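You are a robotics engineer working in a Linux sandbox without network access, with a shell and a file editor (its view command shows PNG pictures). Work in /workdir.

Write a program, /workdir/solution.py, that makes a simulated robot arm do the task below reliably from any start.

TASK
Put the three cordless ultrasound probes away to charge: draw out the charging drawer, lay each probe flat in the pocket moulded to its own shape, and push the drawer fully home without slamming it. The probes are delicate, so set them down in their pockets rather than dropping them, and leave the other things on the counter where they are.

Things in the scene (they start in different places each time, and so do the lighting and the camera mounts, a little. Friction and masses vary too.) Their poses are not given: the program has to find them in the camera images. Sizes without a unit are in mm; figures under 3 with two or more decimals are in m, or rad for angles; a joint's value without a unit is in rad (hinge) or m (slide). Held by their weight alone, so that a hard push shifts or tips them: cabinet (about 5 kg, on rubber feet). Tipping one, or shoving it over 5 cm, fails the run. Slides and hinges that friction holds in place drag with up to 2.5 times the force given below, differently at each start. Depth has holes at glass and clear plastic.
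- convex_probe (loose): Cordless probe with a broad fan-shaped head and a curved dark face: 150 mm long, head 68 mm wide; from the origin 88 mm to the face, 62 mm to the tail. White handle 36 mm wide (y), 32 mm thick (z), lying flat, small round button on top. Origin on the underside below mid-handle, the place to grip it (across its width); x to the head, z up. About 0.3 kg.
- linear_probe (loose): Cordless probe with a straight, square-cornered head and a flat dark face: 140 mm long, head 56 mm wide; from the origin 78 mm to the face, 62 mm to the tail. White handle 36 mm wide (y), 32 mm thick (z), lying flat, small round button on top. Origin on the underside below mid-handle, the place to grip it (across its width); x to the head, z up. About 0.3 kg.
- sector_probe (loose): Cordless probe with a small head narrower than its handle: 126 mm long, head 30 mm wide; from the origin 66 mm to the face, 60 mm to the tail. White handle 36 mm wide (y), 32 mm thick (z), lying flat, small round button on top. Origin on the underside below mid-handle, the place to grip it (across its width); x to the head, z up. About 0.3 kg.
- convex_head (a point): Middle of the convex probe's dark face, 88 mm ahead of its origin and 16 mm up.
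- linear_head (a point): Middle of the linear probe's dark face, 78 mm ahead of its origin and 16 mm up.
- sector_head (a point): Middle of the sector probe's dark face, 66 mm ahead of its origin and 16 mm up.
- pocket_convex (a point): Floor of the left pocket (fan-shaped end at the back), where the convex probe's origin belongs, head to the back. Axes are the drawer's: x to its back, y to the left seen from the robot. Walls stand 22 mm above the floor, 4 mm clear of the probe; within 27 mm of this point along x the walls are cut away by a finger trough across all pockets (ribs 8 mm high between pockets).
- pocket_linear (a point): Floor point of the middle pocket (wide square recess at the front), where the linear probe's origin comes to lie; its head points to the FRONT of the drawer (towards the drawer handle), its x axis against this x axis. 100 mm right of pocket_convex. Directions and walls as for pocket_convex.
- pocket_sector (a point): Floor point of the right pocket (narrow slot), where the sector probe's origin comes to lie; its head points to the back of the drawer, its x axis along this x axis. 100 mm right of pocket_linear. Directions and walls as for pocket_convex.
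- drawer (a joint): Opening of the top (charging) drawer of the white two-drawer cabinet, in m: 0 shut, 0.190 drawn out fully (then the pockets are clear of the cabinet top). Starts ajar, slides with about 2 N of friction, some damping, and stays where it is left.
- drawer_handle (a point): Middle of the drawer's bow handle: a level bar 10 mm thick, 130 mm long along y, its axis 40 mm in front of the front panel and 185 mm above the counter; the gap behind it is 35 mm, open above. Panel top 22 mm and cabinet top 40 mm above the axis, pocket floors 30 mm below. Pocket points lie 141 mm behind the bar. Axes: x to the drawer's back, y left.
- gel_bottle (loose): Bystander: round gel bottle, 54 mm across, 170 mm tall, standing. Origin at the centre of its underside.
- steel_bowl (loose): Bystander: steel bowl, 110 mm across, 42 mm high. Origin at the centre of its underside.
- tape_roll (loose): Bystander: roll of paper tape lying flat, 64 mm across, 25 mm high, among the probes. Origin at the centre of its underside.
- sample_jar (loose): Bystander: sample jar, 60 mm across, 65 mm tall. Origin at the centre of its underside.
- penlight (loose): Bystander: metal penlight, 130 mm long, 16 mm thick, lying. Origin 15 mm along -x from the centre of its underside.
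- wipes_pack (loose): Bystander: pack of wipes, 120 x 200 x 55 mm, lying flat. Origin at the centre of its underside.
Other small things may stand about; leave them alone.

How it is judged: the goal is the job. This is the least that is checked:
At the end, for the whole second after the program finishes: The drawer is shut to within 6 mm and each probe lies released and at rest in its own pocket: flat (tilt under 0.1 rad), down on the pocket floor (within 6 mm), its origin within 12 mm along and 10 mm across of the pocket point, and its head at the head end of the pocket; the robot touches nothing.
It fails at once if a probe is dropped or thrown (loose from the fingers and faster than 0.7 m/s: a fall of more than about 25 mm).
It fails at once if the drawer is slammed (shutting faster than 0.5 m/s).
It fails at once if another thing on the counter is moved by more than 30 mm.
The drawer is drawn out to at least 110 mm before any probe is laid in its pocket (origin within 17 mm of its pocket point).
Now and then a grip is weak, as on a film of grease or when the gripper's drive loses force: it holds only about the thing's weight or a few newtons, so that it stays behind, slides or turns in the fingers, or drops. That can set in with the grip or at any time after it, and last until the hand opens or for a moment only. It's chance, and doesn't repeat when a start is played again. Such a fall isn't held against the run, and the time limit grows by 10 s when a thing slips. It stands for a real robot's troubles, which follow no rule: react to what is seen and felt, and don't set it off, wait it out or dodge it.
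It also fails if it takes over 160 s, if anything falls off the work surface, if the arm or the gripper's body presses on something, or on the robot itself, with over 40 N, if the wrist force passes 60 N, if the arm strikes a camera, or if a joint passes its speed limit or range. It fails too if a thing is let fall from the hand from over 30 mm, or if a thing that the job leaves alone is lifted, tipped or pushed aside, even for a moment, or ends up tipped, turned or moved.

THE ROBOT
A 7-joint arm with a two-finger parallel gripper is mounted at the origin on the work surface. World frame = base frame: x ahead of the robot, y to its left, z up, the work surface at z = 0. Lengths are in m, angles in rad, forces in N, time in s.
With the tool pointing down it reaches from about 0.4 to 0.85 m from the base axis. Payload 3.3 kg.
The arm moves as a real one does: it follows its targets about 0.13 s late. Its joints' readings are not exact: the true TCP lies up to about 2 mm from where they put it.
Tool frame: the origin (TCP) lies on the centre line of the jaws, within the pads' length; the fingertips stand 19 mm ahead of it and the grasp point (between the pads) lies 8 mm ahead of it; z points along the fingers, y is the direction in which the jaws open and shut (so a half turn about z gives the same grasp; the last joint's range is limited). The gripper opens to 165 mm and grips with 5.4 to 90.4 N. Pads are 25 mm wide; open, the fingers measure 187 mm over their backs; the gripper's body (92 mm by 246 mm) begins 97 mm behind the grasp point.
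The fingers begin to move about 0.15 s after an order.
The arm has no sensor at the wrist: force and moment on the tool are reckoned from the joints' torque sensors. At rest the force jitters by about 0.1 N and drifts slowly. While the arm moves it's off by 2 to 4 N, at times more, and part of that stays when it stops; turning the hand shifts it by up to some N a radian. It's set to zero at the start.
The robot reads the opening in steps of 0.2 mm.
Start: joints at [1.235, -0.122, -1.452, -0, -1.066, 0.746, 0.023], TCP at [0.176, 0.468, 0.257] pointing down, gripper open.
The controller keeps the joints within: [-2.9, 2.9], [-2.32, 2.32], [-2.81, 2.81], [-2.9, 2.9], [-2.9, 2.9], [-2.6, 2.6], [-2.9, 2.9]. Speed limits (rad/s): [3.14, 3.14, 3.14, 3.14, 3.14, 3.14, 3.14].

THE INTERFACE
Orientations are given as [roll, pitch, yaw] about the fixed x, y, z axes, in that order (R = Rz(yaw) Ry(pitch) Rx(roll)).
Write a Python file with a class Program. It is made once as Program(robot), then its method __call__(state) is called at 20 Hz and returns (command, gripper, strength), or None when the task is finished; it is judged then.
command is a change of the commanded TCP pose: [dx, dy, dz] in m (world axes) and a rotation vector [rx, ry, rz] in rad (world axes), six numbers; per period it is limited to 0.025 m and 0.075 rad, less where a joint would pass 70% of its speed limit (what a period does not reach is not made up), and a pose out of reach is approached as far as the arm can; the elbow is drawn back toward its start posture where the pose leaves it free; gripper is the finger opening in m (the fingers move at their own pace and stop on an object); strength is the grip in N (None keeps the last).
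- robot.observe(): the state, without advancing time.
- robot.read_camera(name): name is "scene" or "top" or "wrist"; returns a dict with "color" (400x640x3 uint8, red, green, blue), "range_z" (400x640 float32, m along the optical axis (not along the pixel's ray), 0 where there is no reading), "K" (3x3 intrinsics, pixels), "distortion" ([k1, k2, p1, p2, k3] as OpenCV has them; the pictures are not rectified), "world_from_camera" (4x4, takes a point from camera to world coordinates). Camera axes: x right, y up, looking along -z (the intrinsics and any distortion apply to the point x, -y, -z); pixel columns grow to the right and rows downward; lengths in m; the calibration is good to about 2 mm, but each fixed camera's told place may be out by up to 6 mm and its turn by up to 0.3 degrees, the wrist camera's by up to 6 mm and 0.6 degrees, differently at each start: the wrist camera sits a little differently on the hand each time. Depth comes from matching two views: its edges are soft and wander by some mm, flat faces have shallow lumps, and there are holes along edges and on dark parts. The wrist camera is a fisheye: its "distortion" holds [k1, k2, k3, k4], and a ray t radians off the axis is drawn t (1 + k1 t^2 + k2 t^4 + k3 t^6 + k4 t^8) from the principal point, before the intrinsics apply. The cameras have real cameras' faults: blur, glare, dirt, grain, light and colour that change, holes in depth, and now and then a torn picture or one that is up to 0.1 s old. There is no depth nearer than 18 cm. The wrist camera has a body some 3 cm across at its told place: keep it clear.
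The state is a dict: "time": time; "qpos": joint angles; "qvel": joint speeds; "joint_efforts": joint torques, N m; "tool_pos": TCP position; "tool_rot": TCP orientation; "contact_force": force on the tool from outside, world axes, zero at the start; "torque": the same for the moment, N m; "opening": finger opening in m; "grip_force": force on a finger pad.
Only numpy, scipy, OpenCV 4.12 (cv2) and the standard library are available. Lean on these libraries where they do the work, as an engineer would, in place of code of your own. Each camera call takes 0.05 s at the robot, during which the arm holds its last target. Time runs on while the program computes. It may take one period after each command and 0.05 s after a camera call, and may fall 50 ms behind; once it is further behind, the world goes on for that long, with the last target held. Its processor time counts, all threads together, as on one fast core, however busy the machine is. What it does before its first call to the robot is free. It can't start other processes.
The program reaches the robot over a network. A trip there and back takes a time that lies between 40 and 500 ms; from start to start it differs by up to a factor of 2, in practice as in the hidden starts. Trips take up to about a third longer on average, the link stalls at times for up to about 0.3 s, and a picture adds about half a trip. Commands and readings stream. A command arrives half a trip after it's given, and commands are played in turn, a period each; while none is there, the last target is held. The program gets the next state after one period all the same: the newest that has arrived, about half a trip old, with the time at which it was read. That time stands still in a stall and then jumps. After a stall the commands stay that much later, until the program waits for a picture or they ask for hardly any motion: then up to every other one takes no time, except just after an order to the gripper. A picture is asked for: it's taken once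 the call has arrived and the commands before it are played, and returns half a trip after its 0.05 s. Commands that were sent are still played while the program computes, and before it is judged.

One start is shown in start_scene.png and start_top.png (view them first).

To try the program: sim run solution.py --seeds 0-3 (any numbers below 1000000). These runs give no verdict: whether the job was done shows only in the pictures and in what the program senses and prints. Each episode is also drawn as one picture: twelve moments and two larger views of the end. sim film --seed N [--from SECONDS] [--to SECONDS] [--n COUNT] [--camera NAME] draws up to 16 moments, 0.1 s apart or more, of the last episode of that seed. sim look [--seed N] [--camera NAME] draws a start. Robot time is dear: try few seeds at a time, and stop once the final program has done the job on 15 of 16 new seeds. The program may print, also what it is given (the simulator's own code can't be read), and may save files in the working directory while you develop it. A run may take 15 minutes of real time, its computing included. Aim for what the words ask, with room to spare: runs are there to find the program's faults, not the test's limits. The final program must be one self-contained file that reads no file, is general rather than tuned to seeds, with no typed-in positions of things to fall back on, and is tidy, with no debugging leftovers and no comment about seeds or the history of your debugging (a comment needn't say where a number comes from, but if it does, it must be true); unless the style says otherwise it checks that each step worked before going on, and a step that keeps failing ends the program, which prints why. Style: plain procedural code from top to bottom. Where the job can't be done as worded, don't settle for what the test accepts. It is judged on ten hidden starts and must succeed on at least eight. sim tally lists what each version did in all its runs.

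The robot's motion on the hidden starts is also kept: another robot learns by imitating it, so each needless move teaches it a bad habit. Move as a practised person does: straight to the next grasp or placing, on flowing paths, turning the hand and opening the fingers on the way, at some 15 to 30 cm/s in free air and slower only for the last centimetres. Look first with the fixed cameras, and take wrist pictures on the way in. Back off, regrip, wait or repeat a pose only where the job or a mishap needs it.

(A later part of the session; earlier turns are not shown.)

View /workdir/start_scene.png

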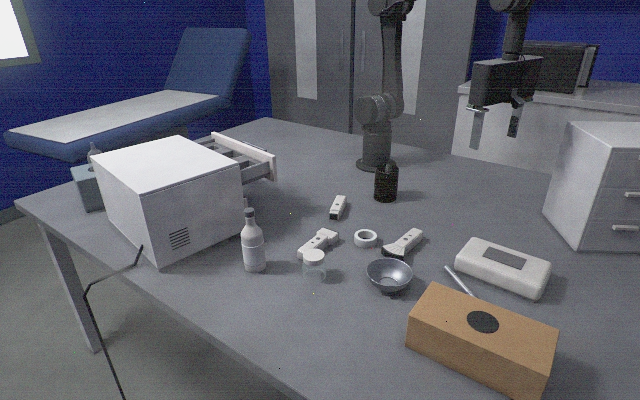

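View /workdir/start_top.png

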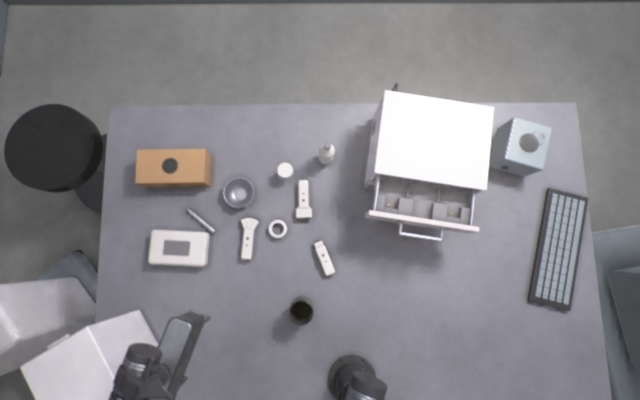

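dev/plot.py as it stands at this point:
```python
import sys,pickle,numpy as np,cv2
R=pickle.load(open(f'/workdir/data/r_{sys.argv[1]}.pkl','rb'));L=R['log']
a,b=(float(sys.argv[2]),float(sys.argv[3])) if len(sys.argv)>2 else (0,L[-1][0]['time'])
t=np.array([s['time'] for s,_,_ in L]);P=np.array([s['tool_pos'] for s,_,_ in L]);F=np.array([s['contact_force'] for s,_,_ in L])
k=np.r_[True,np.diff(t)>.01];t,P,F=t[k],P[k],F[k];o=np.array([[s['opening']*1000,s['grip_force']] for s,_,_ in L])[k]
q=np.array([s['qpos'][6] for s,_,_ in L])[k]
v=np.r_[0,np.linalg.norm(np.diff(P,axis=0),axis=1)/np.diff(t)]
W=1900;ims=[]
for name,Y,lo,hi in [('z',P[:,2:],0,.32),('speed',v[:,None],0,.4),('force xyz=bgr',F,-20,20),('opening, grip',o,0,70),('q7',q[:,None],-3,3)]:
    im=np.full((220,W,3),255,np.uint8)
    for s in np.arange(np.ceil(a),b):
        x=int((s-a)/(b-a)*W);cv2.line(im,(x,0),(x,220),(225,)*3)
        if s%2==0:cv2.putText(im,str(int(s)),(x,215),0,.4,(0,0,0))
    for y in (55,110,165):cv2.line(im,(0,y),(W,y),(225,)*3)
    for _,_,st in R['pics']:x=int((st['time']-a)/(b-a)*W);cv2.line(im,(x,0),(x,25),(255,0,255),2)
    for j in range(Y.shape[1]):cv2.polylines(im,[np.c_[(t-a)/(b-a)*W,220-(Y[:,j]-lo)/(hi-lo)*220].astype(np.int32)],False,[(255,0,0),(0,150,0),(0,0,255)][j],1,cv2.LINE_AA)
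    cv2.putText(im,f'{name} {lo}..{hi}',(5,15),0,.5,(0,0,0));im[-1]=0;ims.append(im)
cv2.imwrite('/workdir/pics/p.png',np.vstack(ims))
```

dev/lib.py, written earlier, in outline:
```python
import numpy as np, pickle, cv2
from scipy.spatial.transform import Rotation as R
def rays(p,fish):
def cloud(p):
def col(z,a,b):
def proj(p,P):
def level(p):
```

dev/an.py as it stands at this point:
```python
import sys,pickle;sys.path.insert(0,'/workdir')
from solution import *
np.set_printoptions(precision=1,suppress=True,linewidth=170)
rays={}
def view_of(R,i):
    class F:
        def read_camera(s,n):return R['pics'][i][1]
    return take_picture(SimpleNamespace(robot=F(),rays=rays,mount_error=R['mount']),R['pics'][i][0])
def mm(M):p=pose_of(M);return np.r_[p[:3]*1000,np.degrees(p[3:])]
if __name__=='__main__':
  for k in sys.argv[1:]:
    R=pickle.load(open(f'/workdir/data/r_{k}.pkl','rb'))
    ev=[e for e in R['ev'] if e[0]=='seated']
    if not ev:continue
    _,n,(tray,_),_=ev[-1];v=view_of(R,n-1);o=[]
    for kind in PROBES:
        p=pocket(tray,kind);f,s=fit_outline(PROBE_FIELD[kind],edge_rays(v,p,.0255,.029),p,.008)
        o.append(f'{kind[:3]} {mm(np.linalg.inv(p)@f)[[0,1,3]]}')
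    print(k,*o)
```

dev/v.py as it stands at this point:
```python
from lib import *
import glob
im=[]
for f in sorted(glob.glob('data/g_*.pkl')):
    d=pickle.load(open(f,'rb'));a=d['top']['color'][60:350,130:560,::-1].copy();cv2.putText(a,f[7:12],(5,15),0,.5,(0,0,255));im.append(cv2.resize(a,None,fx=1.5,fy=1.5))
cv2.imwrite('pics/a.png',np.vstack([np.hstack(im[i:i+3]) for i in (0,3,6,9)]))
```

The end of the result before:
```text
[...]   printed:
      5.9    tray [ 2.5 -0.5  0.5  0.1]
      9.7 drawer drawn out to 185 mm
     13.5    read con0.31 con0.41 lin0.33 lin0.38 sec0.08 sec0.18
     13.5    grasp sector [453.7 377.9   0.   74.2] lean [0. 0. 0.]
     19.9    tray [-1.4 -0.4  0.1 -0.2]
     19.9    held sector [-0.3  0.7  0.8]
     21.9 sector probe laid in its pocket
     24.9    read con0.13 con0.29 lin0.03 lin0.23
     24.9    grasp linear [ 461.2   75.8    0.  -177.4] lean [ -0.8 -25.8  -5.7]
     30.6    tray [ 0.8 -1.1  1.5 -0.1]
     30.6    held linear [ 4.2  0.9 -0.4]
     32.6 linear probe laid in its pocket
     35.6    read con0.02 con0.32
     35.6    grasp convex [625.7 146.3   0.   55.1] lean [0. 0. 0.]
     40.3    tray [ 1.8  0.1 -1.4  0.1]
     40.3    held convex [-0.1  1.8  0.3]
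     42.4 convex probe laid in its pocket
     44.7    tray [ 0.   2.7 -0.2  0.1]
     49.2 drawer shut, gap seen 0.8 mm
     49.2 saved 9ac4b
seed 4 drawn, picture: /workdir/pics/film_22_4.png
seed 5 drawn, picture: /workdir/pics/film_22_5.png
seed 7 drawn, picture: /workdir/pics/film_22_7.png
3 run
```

```bash
cd /workdir; python3 dev/an.py 047aa 37544 9ac4b; python3 dev/plot.py 047aa; sim film --seed 7 --from 25 --to 33 --n 12 --camera scene
```

View /workdir/pics/p.png

```text
047aa sec [ 0.6  0.1 -0.1] lin [0.2 0.7 0.2] con [-2.1 -1.   0.5]
37544 sec [-1.9  1.2  1.1] lin [-0.2 -0.9  0.4] con [-1.7 -0.6 -0.4]
9ac4b sec [ 0.1  1.2 -0.1] lin [-4.2  1.   0.2] con [-1.1 -1.9  0.5]
picture: /workdir/pics/part_1_7.png
```

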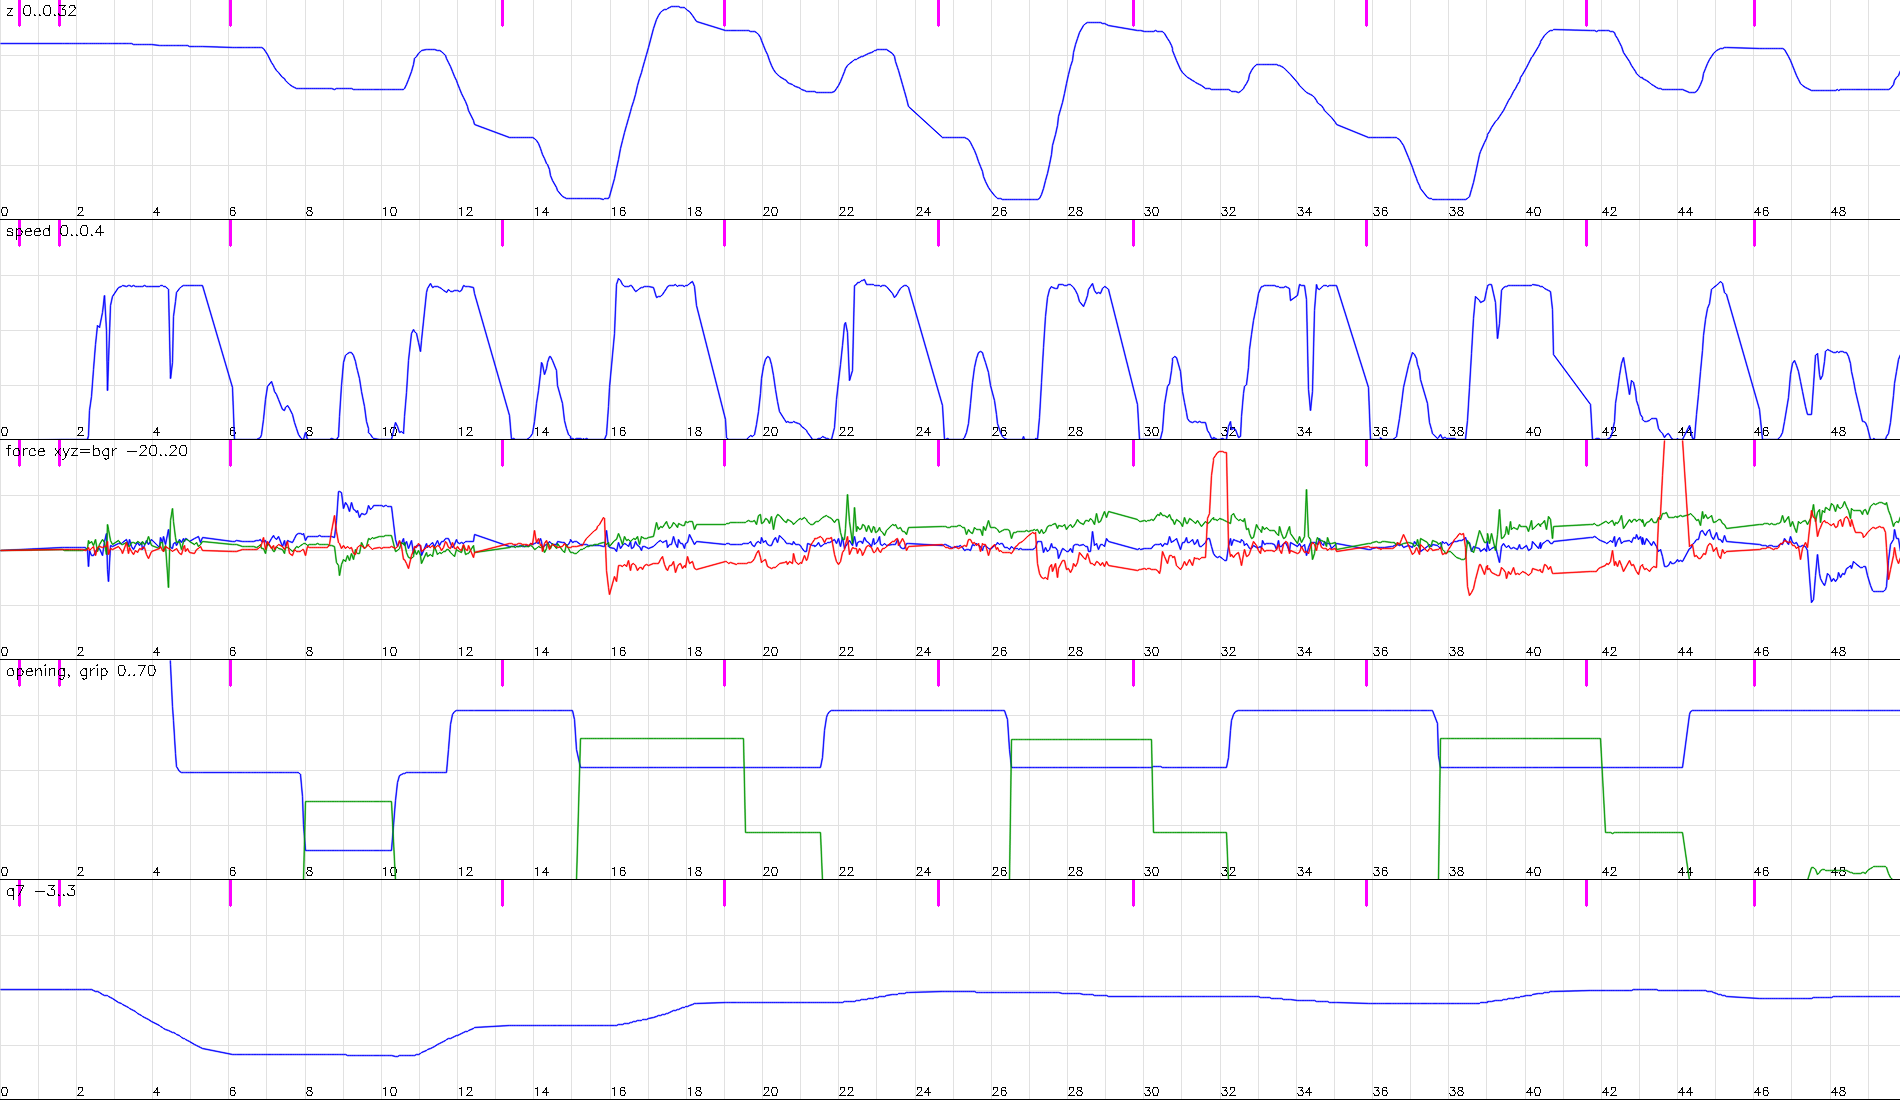

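```bash
cd /workdir; python3 - <<'E'
import pickle,numpy as np
np.set_printoptions(precision=1,suppress=True,linewidth=170)
L=pickle.load(open('/workdir/data/r_047aa.pkl','rb'))['log']
for s,t,o in L:
    if 20.9<s['time']<21.5 or 31.3<s['time']<32.3 or 43.1<s['time']<44.3:print(round(s['time'],2),s['tool_pos']*1000,t[:3]*1000,s['contact_force'],s['torque']*10,o)
E
cat > dev/t5.py <<'E'
from an import *
from lib import col
ims=[]
for k,kind in [('9ac4b','linear'),('047aa','linear'),('047aa','convex'),('047aa','sector')]:
    R=pickle.load(open(f'/workdir/data/r_{k}.pkl','rb'))
    _,n,(p,_),r=[e for e in R['ev'] if e[0]=='fit_held' and e[2][1]==kind][-1];v=view_of(R,n-1)
    z=to_local(p,v.points)[...,2];im=np.hstack([R['pics'][n-1][1]['color'][110:270,230:400,::-1],col(z,-.1,.05)[110:270,230:400]]);ims.append(cv2.resize(im,None,fx=2.8,fy=2.8,interpolation=cv2.INTER_NEAREST))
    rays_=edge_rays(crop(v,p,.12),p,.008,.029);f,s=fit_outline(PROBE_FIELD[kind],rays_,p,.016);print(mm(np.linalg.inv(p)@f),s)
    im=np.zeros((448,952,3),np.uint8);px=lambda P:np.c_[476+P[:,0]*4500,224-P[:,1]*4500].astype(np.int32)
    cv2.polylines(im,[px(mirrored(PROBES[kind].outline))],True,(255,255,255))
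    for j,c in enumerate([(0,255,0),(0,0,255)]):
        for q in px(to_local(p,rays_[:,j])):cv2.circle(im,tuple(map(int,q)),1,c,-1)
    ims[-1]=np.hstack([ims[-1],im])
cv2.imwrite('pics/a.png',np.vstack(ims))
E
python3 dev/t5.py
```

View /workdir/pics/a.png

View /workdir/pics/part_1_7.png

```text
20.93 [ 537.1 -310.2  192.2] [ 537.  -310.3  185.1] [ 0.9  5.5 -2.6] [ 8.6 -1.5  2.8] 0.054
20.98 [ 537.1 -310.3  190.7] [ 537.  -310.3  185.1] [ 0.8  5.7 -2.2] [ 9.  -1.3  2.9] 0.054
21.03 [ 537.1 -310.2  189.5] [ 537.  -310.3  185.1] [ 0.5  5.6 -2.5] [ 8.7 -0.8  2.8] 0.054
21.09 [ 537.1 -310.3  188.2] [ 537.  -310.3  185.1] [-0.2  5.9 -1. ] [ 9.5 -0.4  3.3] 0.054
21.14 [ 537.1 -310.2  187.3] [ 537.  -310.3  185.1] [-0.2  5.6 -2. ] [ 8.9 -0.   3. ] 0.054
21.19 [ 537.1 -310.2  186.6] [ 537.  -310.3  185.4] [ 1.2  5.2 -1.5] [ 8.2 -2.5  2.4] 0.054
21.25 [ 537.1 -310.2  186.3] [ 537.  -310.3  186.6] [1.  4.7 0.8] [ 8.2 -0.8  2.2] 0.054
21.3 [ 537.1 -310.3  186.3] [ 537.  -310.3  189.7] [0.9 4.6 1.3] [ 8.2 -0.2  2.2] 0.054
21.35 [ 537.1 -310.3  186.2] [ 537.  -309.9  195. ] [0.7 4.9 1.9] [8.9 0.5 2.2] 0.054
21.38 [ 537.1 -310.2  186.2] [ 537.2 -308.6  202.2] [0.6 4.9 2.2] [8.9 0.9 2.3] 0.054
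21.43 [ 537.1 -310.2  186.1] [ 537.7 -305.5  210.2] [0.8 5.3 2.2] [9.4 0.6 2.2] 0.054
21.48 [ 537.2 -310.2  186. ] [ 538.4 -299.8  217.7] [1.4 5.3 2.3] [9.3 0.  2.4] 0.054
31.32 [ 547.8 -211.2  201.5] [ 547.6 -210.9  185.2] [ 1.   4.9 -1.3] [ 7.8 -2.2  2.4] 0.0
31.37 [ 547.8 -211.2  199.9] [ 547.6 -210.9  185.2] [ 1.1  4.7 -1.5] [ 7.5 -2.3  2.2] 0.0
31.42 [ 547.8 -211.2  198.3] [ 547.6 -210.9  185.2] [ 1.9  5.4 -1.5] [ 8.7 -3.5  2.4] 0.0
31.47 [ 547.8 -211.2  196.6] [ 547.6 -210.9  185.2] [ 0.7  4.7 -1.7] [ 7.4 -1.5  2.3] 0.0
31.52 [ 547.8 -211.2  195. ] [ 547.6 -210.9  185.2] [ 0.7  4.4 -1.3] [ 6.8 -1.8  2.1] 0.0
31.62 [ 547.7 -211.2  191.9] [ 547.6 -210.9  185.2] [ 1.4  5.2 -1.4] [ 8.2 -2.9  2.4] 0.054
31.67 [ 547.8 -211.2  191. ] [ 547.6 -210.9  185.2] [2.1 4.7 5.6] [ 8.  -2.1  2.1] 0.054
31.72 [ 548.1 -211.2  190.6] [ 547.6 -210.9  185.2] [2.1 4.9 6.6] [ 8.3 -2.3  2.2] 0.054
31.77 [ 548.1 -211.3  190.5] [ 547.6 -210.9  185.2] [ 0.7  5.5 13.5] [10.3  0.9  2.4] 0.054
31.82 [ 548.  -211.2  190.3] [ 547.6 -210.9  185.2] [-0.6  5.9 16.2] [11.4  3.1  2.5] 0.054
31.83 [ 548.  -211.3  190.3] [ 547.6 -210.9  185.5] [-0.7  5.6 16.6] [11.1  3.4  2.3] 0.054
31.88 [ 547.9 -211.2  190.2] [ 547.6 -210.9  186.7] [-1.2  5.6 17.1] [11.3  3.9  2.1] 0.054
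31.93 [ 547.8 -211.2  190.2] [ 547.6 -210.8  189.7] [-1.3  5.4 17.8] [11.   4.   1.9] 0.054
31.98 [ 547.9 -211.2  190.1] [ 547.8 -210.5  195. ] [-1.2  5.7 17.9] [11.5  3.9  2. ] 0.054
32.07 [ 548.  -211.2  190.2] [ 548.3 -209.3  202. ] [-1.6  5.5 18. ] [11.4  4.9  2.1] 0.054
32.12 [ 547.9 -211.2  190.2] [ 549.6 -206.3  209.7] [-1.9  5.4 17.7] [11.2  5.4  2.1] 0.054
32.17 [ 547.9 -211.2  190.2] [ 551.8 -201.   216.7] [-1.9  5.3 17.7] [11.1  5.3  2. ] 0.054
32.23 [ 548.5 -211.5  189.2] [ 555.1 -193.   221.9] [0.7 5.1 0.8] [ 8.1 -1.4  2.4] 0.054
32.27 [ 549.3 -211.7  187.7] [ 559.2 -182.8  224.8] [ 2.1  4.8 -1.2] [ 7.5 -1.6  2.8] 0.054
43.14 [ 581.2 -114.9  204.1] [ 581.6 -114.9  184.7] [ 1.   4.2 -3.5] [ 6.6 -1.3  1.9] 0.0
43.19 [ 581.6 -115.   202.5] [ 581.6 -114.9  184.7] [ 2.1  5.  -3.3] [ 7.9 -3.   2.1] 0.0
43.27 [ 581.7 -115.   199.8] [ 581.6 -114.9  184.7] [ 1.4  5.2 -3.9] [ 8.2 -1.6  2.3] 0.0
43.32 [ 581.7 -115.   197.8] [ 581.6 -114.9  184.7] [ 0.9  5.7 -3.4] [ 8.9 -1.1  2.7] 0.0
43.37 [ 581.7 -115.   195.9] [ 581.6 -114.9  184.7] [ 1.5  5.  -2.9] [ 8.1 -2.2  2.3] 0.0
43.45 [ 581.7 -115.1  192.7] [ 581.6 -114.9  184.7] [ 0.6  5.1 -3.2] [ 8.  -0.7  2.5] 0.0
43.5 [ 581.4 -115.   191.7] [ 581.6 -114.9  184.7] [-0.3  5.9  5.3] [ 9.4 -0.1  2.2] 0.054
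43.55 [ 581.7 -115.1  191. ] [ 581.6 -114.9  184.7] [0.1 5.5 6.5] [ 9.  -0.7  2. ] 0.054
43.6 [ 582.  -115.2  190.4] [ 581.6 -114.9  184.7] [-1.2  6.6 13.5] [12.1  2.   2.5] 0.054
43.65 [ 582.1 -115.1  190.3] [ 581.6 -114.9  184.7] [-3.   6.6 20. ] [11.9  6.1  2.5] 0.054
43.71 [ 582.6 -115.3  190.2] [ 581.6 -114.9  184.7] [-3.1  6.9 20.7] [12.2  7.5  2.8] 0.054
43.76 [ 583.3 -115.4  190.2] [ 581.6 -114.9  184.9] [-2.8  6.  20.6] [11.   7.4  2.5] 0.054
43.81 [ 583.5 -115.4  190. ] [ 581.6 -114.9  186.2] [-2.1  6.  20.8] [11.1  5.7  2.3] 0.054
43.85 [ 583.5 -115.4  189.9] [ 581.6 -114.9  189.2] [-2.5  5.9 20.4] [10.8  6.2  2.3] 0.054
43.85 [ 583.5 -115.4  189.9] [ 581.3 -115.   194.6] [-2.5  5.9 20.4] [10.8  6.2  2.3] 0.054
43.89 [ 583.5 -115.4  189.9] [ 580.2 -115.6  202. ] [-2.5  5.9 20.6] [10.8  6.1  2.1] 0.054
43.94 [ 583.5 -115.4  189.9] [ 577.5 -117.1  210.4] [-2.3  6.1 20.9] [11.   5.8  2.2] 0.054
43.99 [ 583.6 -115.4  189.9] [ 572.6 -119.8  218.8] [-1.8  5.8 20.7] [10.6  5.1  2.1] 0.054
44.01 [ 583.6 -115.4  189.9] [ 565.3 -123.6  225.9] [-1.8  6.  20.6] [10.8  5.3  2. ] 0.054
44.03 [ 583.6 -115.4  189.9] [ 555.7 -128.5  231.4] [-2.1  6.1 20.6] [11.1  5.7  2.3] 0.054
44.08 [ 583.6 -115.4  189.9] [ 544.6 -134.   235.5] [-2.   6.3 20.3] [11.2  5.7  2.2] 0.054
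44.13 [ 583.6 -115.4  189.9] [ 532.4 -139.7  238.7] [-2.1  6.1 20.2] [11.1  5.8  2.3] 0.054
[ 3.7735 -0.2138  0.      0.7406  0.      0.    ] 85
[ 0.9387 -0.5668 -0.     -0.0889  0.      0.    ] 94
[0.4143 0.0142 0.     0.594  0.     0.    ] 153
[-1.5649 -0.4978  0.      2.1748  0.      0.    ] 82
```

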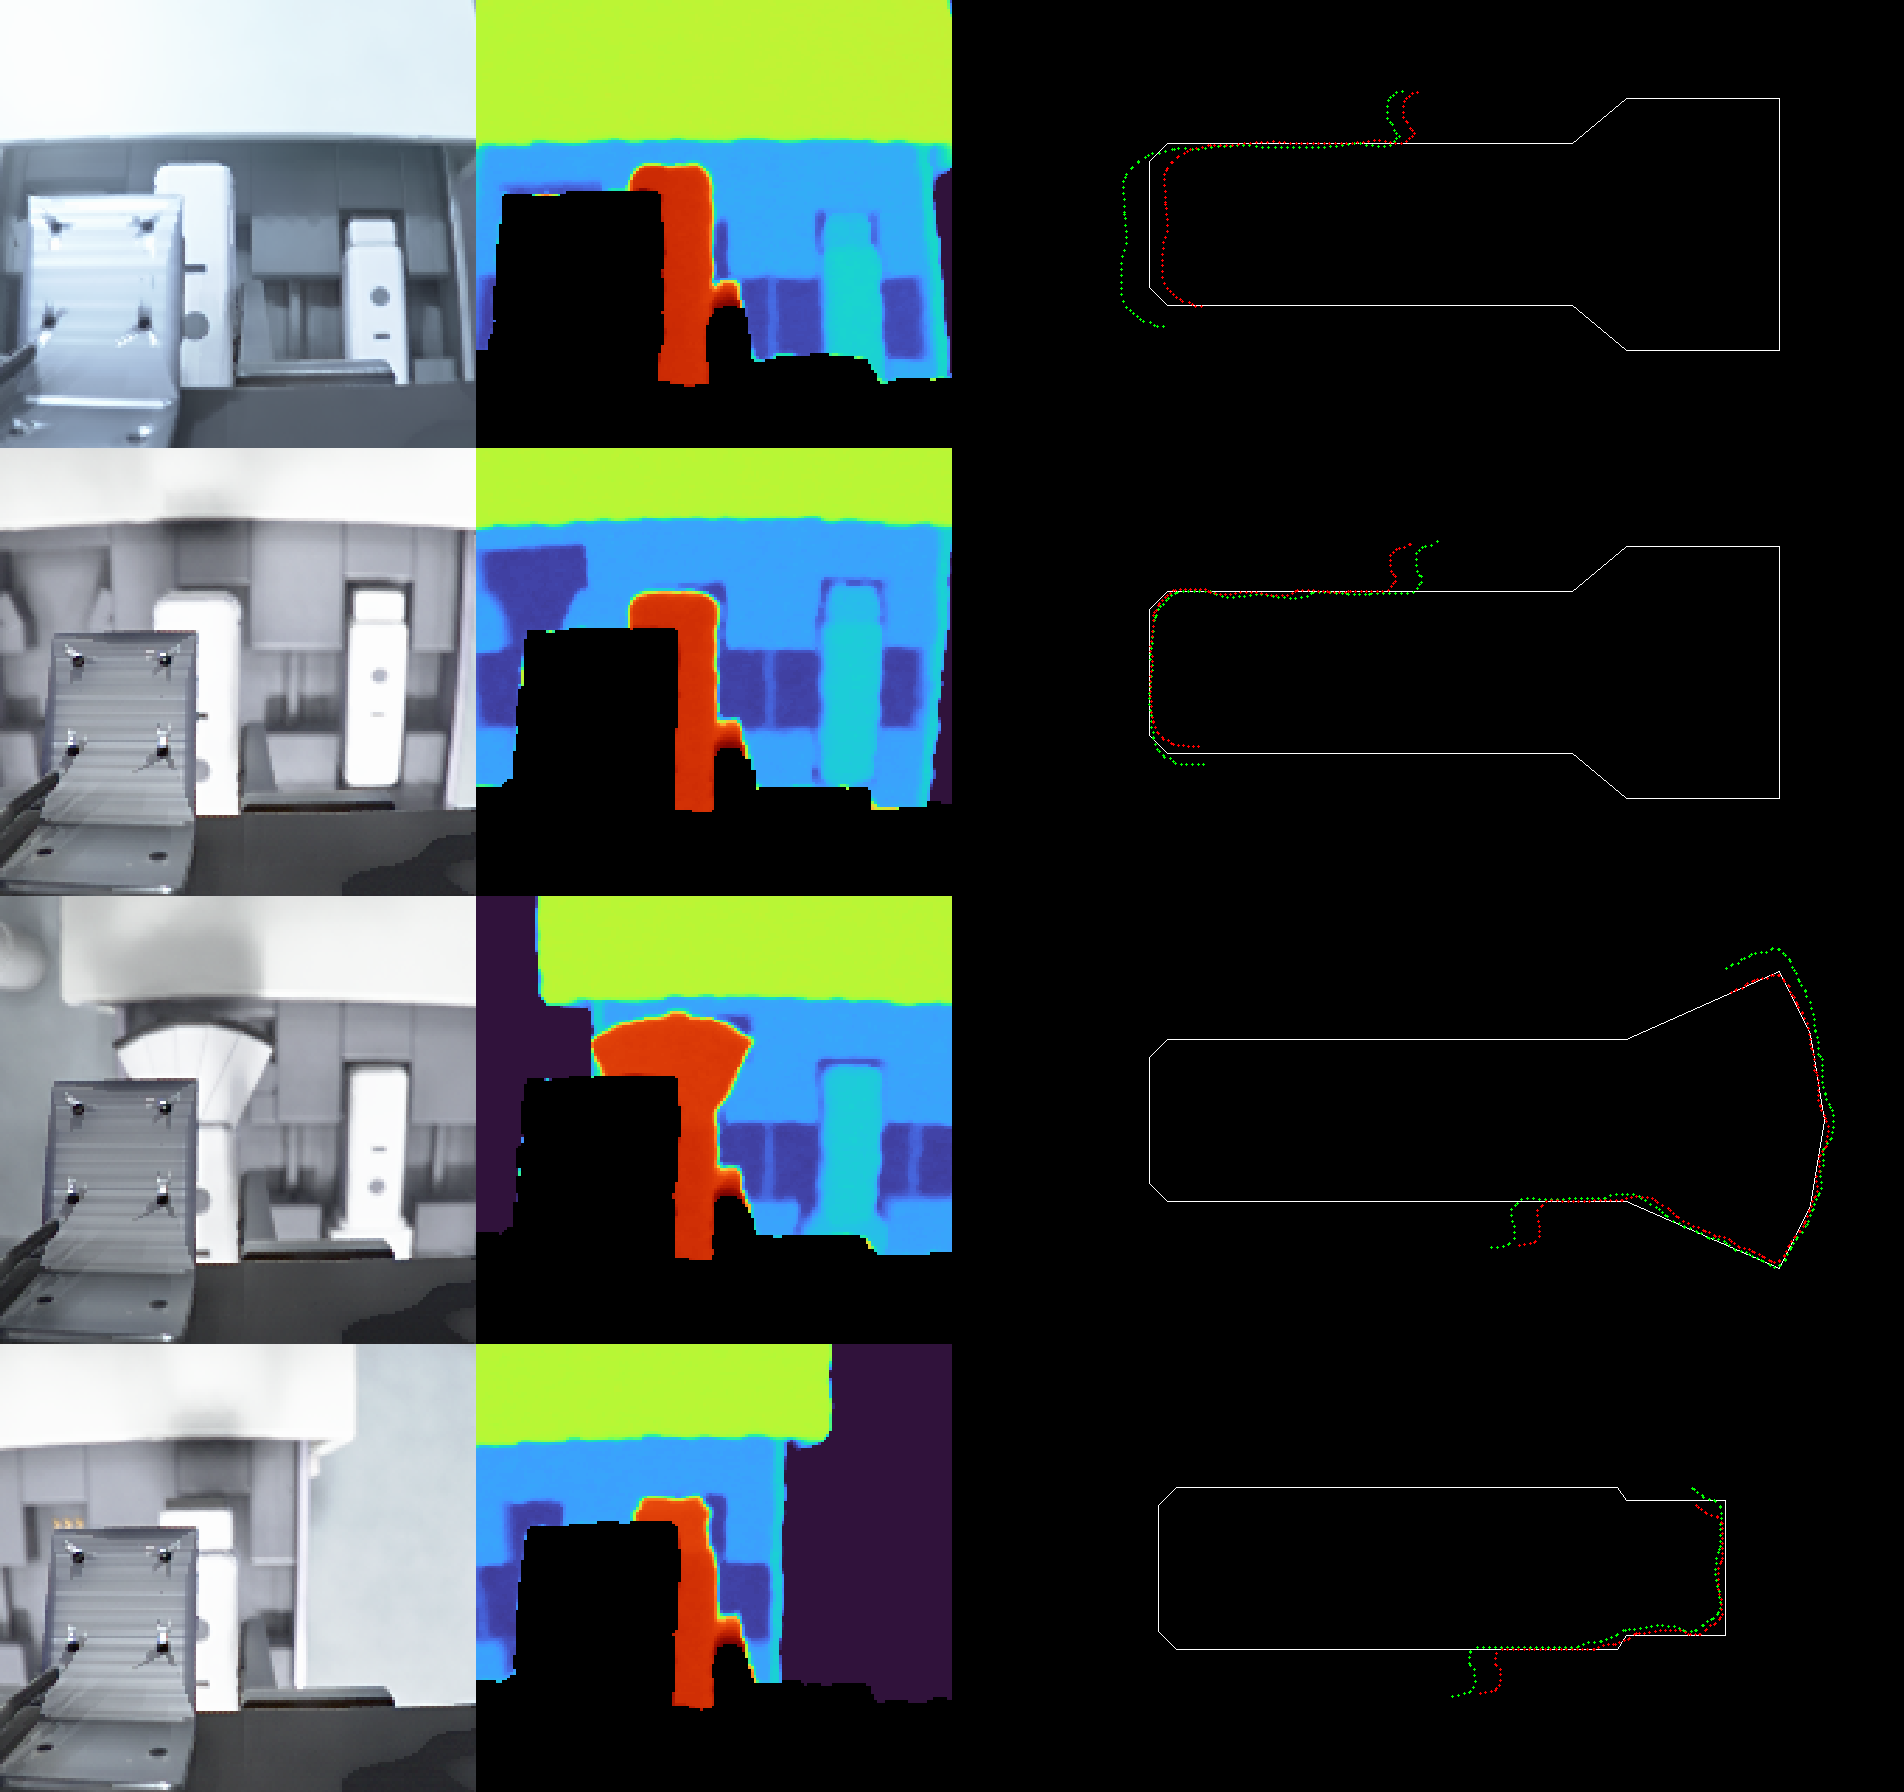

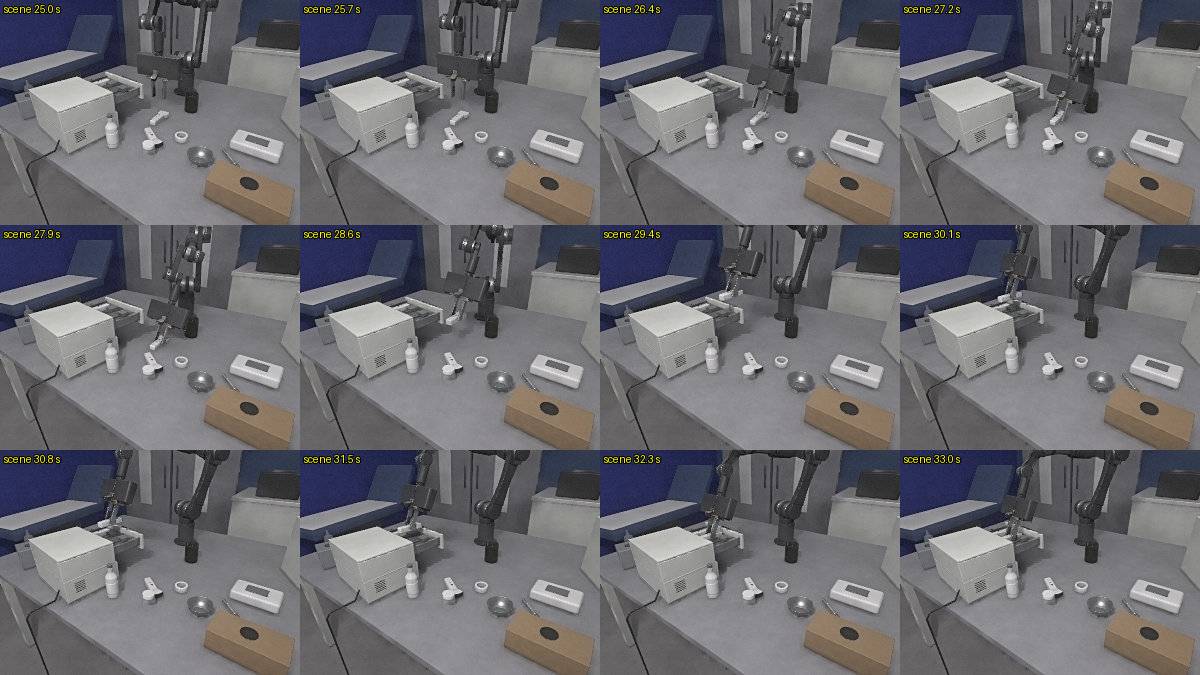

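```bash
cd /workdir; python3 - <<'E'
import pickle,numpy as np
np.set_printoptions(precision=1,suppress=True,linewidth=170)
for k in ['047aa','37544','9ac4b']:
  L=pickle.load(open(f'/workdir/data/r_{k}.pkl','rb'))['log']
  for i in range(1,len(L)):
    if L[i-1][0]['grip_force']>40 and L[i][0]['grip_force']<40:
        print(k,[(round(s['time'],2),round(s['opening']*1000,1),round(s['grip_force'],1),round(float(s['contact_force'][2]),1)) for s,_,_ in L[i-1:i+5]])
E
```

```text
047aa [(19.5, 35.9, 45.0, -2.4), (19.54, 35.9, 15.0, -2.4), (19.59, 35.9, 15.0, -2.5), (19.64, 35.9, 15.0, -2.3), (19.69, 35.9, 15.0, -2.2), (19.74, 35.9, 15.0, -2.1)]
047aa [(30.21, 35.9, 44.8, -3.5), (30.26, 36.1, 15.0, -3.6), (30.31, 36.1, 15.0, -3.5), (30.36, 36.1, 15.0, -3.8), (30.41, 36.1, 15.0, -4.2), (30.45, 36.1, 15.0, -3.5)]
047aa [(41.98, 35.9, 45.0, -3.2), (42.1, 35.9, 15.0, -2.7), (42.13, 35.9, 15.0, -2.5), (42.18, 35.9, 15.0, -2.6), (42.23, 35.9, 15.0, -2.1), (42.28, 35.9, 14.9, -0.0)]
37544 [(19.71, 35.9, 45.0, -2.2), (19.76, 35.9, 15.0, -1.8), (19.79, 35.9, 15.0, -1.7), (19.84, 35.9, 15.0, -1.9), (19.89, 35.9, 15.0, -2.4), (19.97, 35.9, 15.0, -2.3)]
37544 [(30.38, 38.4, 42.9, -1.8), (30.44, 38.8, 14.2, -1.9), (30.49, 38.8, 14.2, -1.7), (30.54, 38.8, 14.2, -1.7), (30.58, 38.8, 14.2, -1.6), (30.63, 38.8, 14.2, -1.6)]
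37544 [(42.04, 35.9, 44.9, -1.9), (42.09, 36.1, 15.0, -1.6), (42.14, 36.1, 15.0, -1.8), (42.19, 36.1, 15.0, -1.6), (42.24, 36.1, 15.0, -1.3), (42.29, 36.1, 15.0, -1.8)]
9ac4b [(20.26, 35.9, 45.0, -3.3), (20.31, 35.9, 15.0, -3.4), (20.36, 35.9, 15.0, -3.4), (20.38, 35.9, 15.0, -3.1), (20.43, 35.9, 15.0, -2.4), (20.48, 35.9, 15.0, -1.4)]
9ac4b [(30.99, 36.8, 43.4, -2.9), (31.04, 37.2, 14.4, -3.1), (31.09, 37.2, 14.4, -2.9), (31.17, 37.2, 14.4, -2.4), (31.22, 37.2, 14.4, -1.2), (31.27, 37.2, 14.4, -1.6)]
9ac4b [(40.79, 35.9, 45.0, -3.6), (40.84, 35.9, 15.0, -3.8), (40.88, 35.9, 15.0, -3.4), (40.92, 35.9, 15.0, -3.4), (40.97, 35.9, 15.0, -3.2), (41.02, 35.9, 15.0, -3.4)]
```

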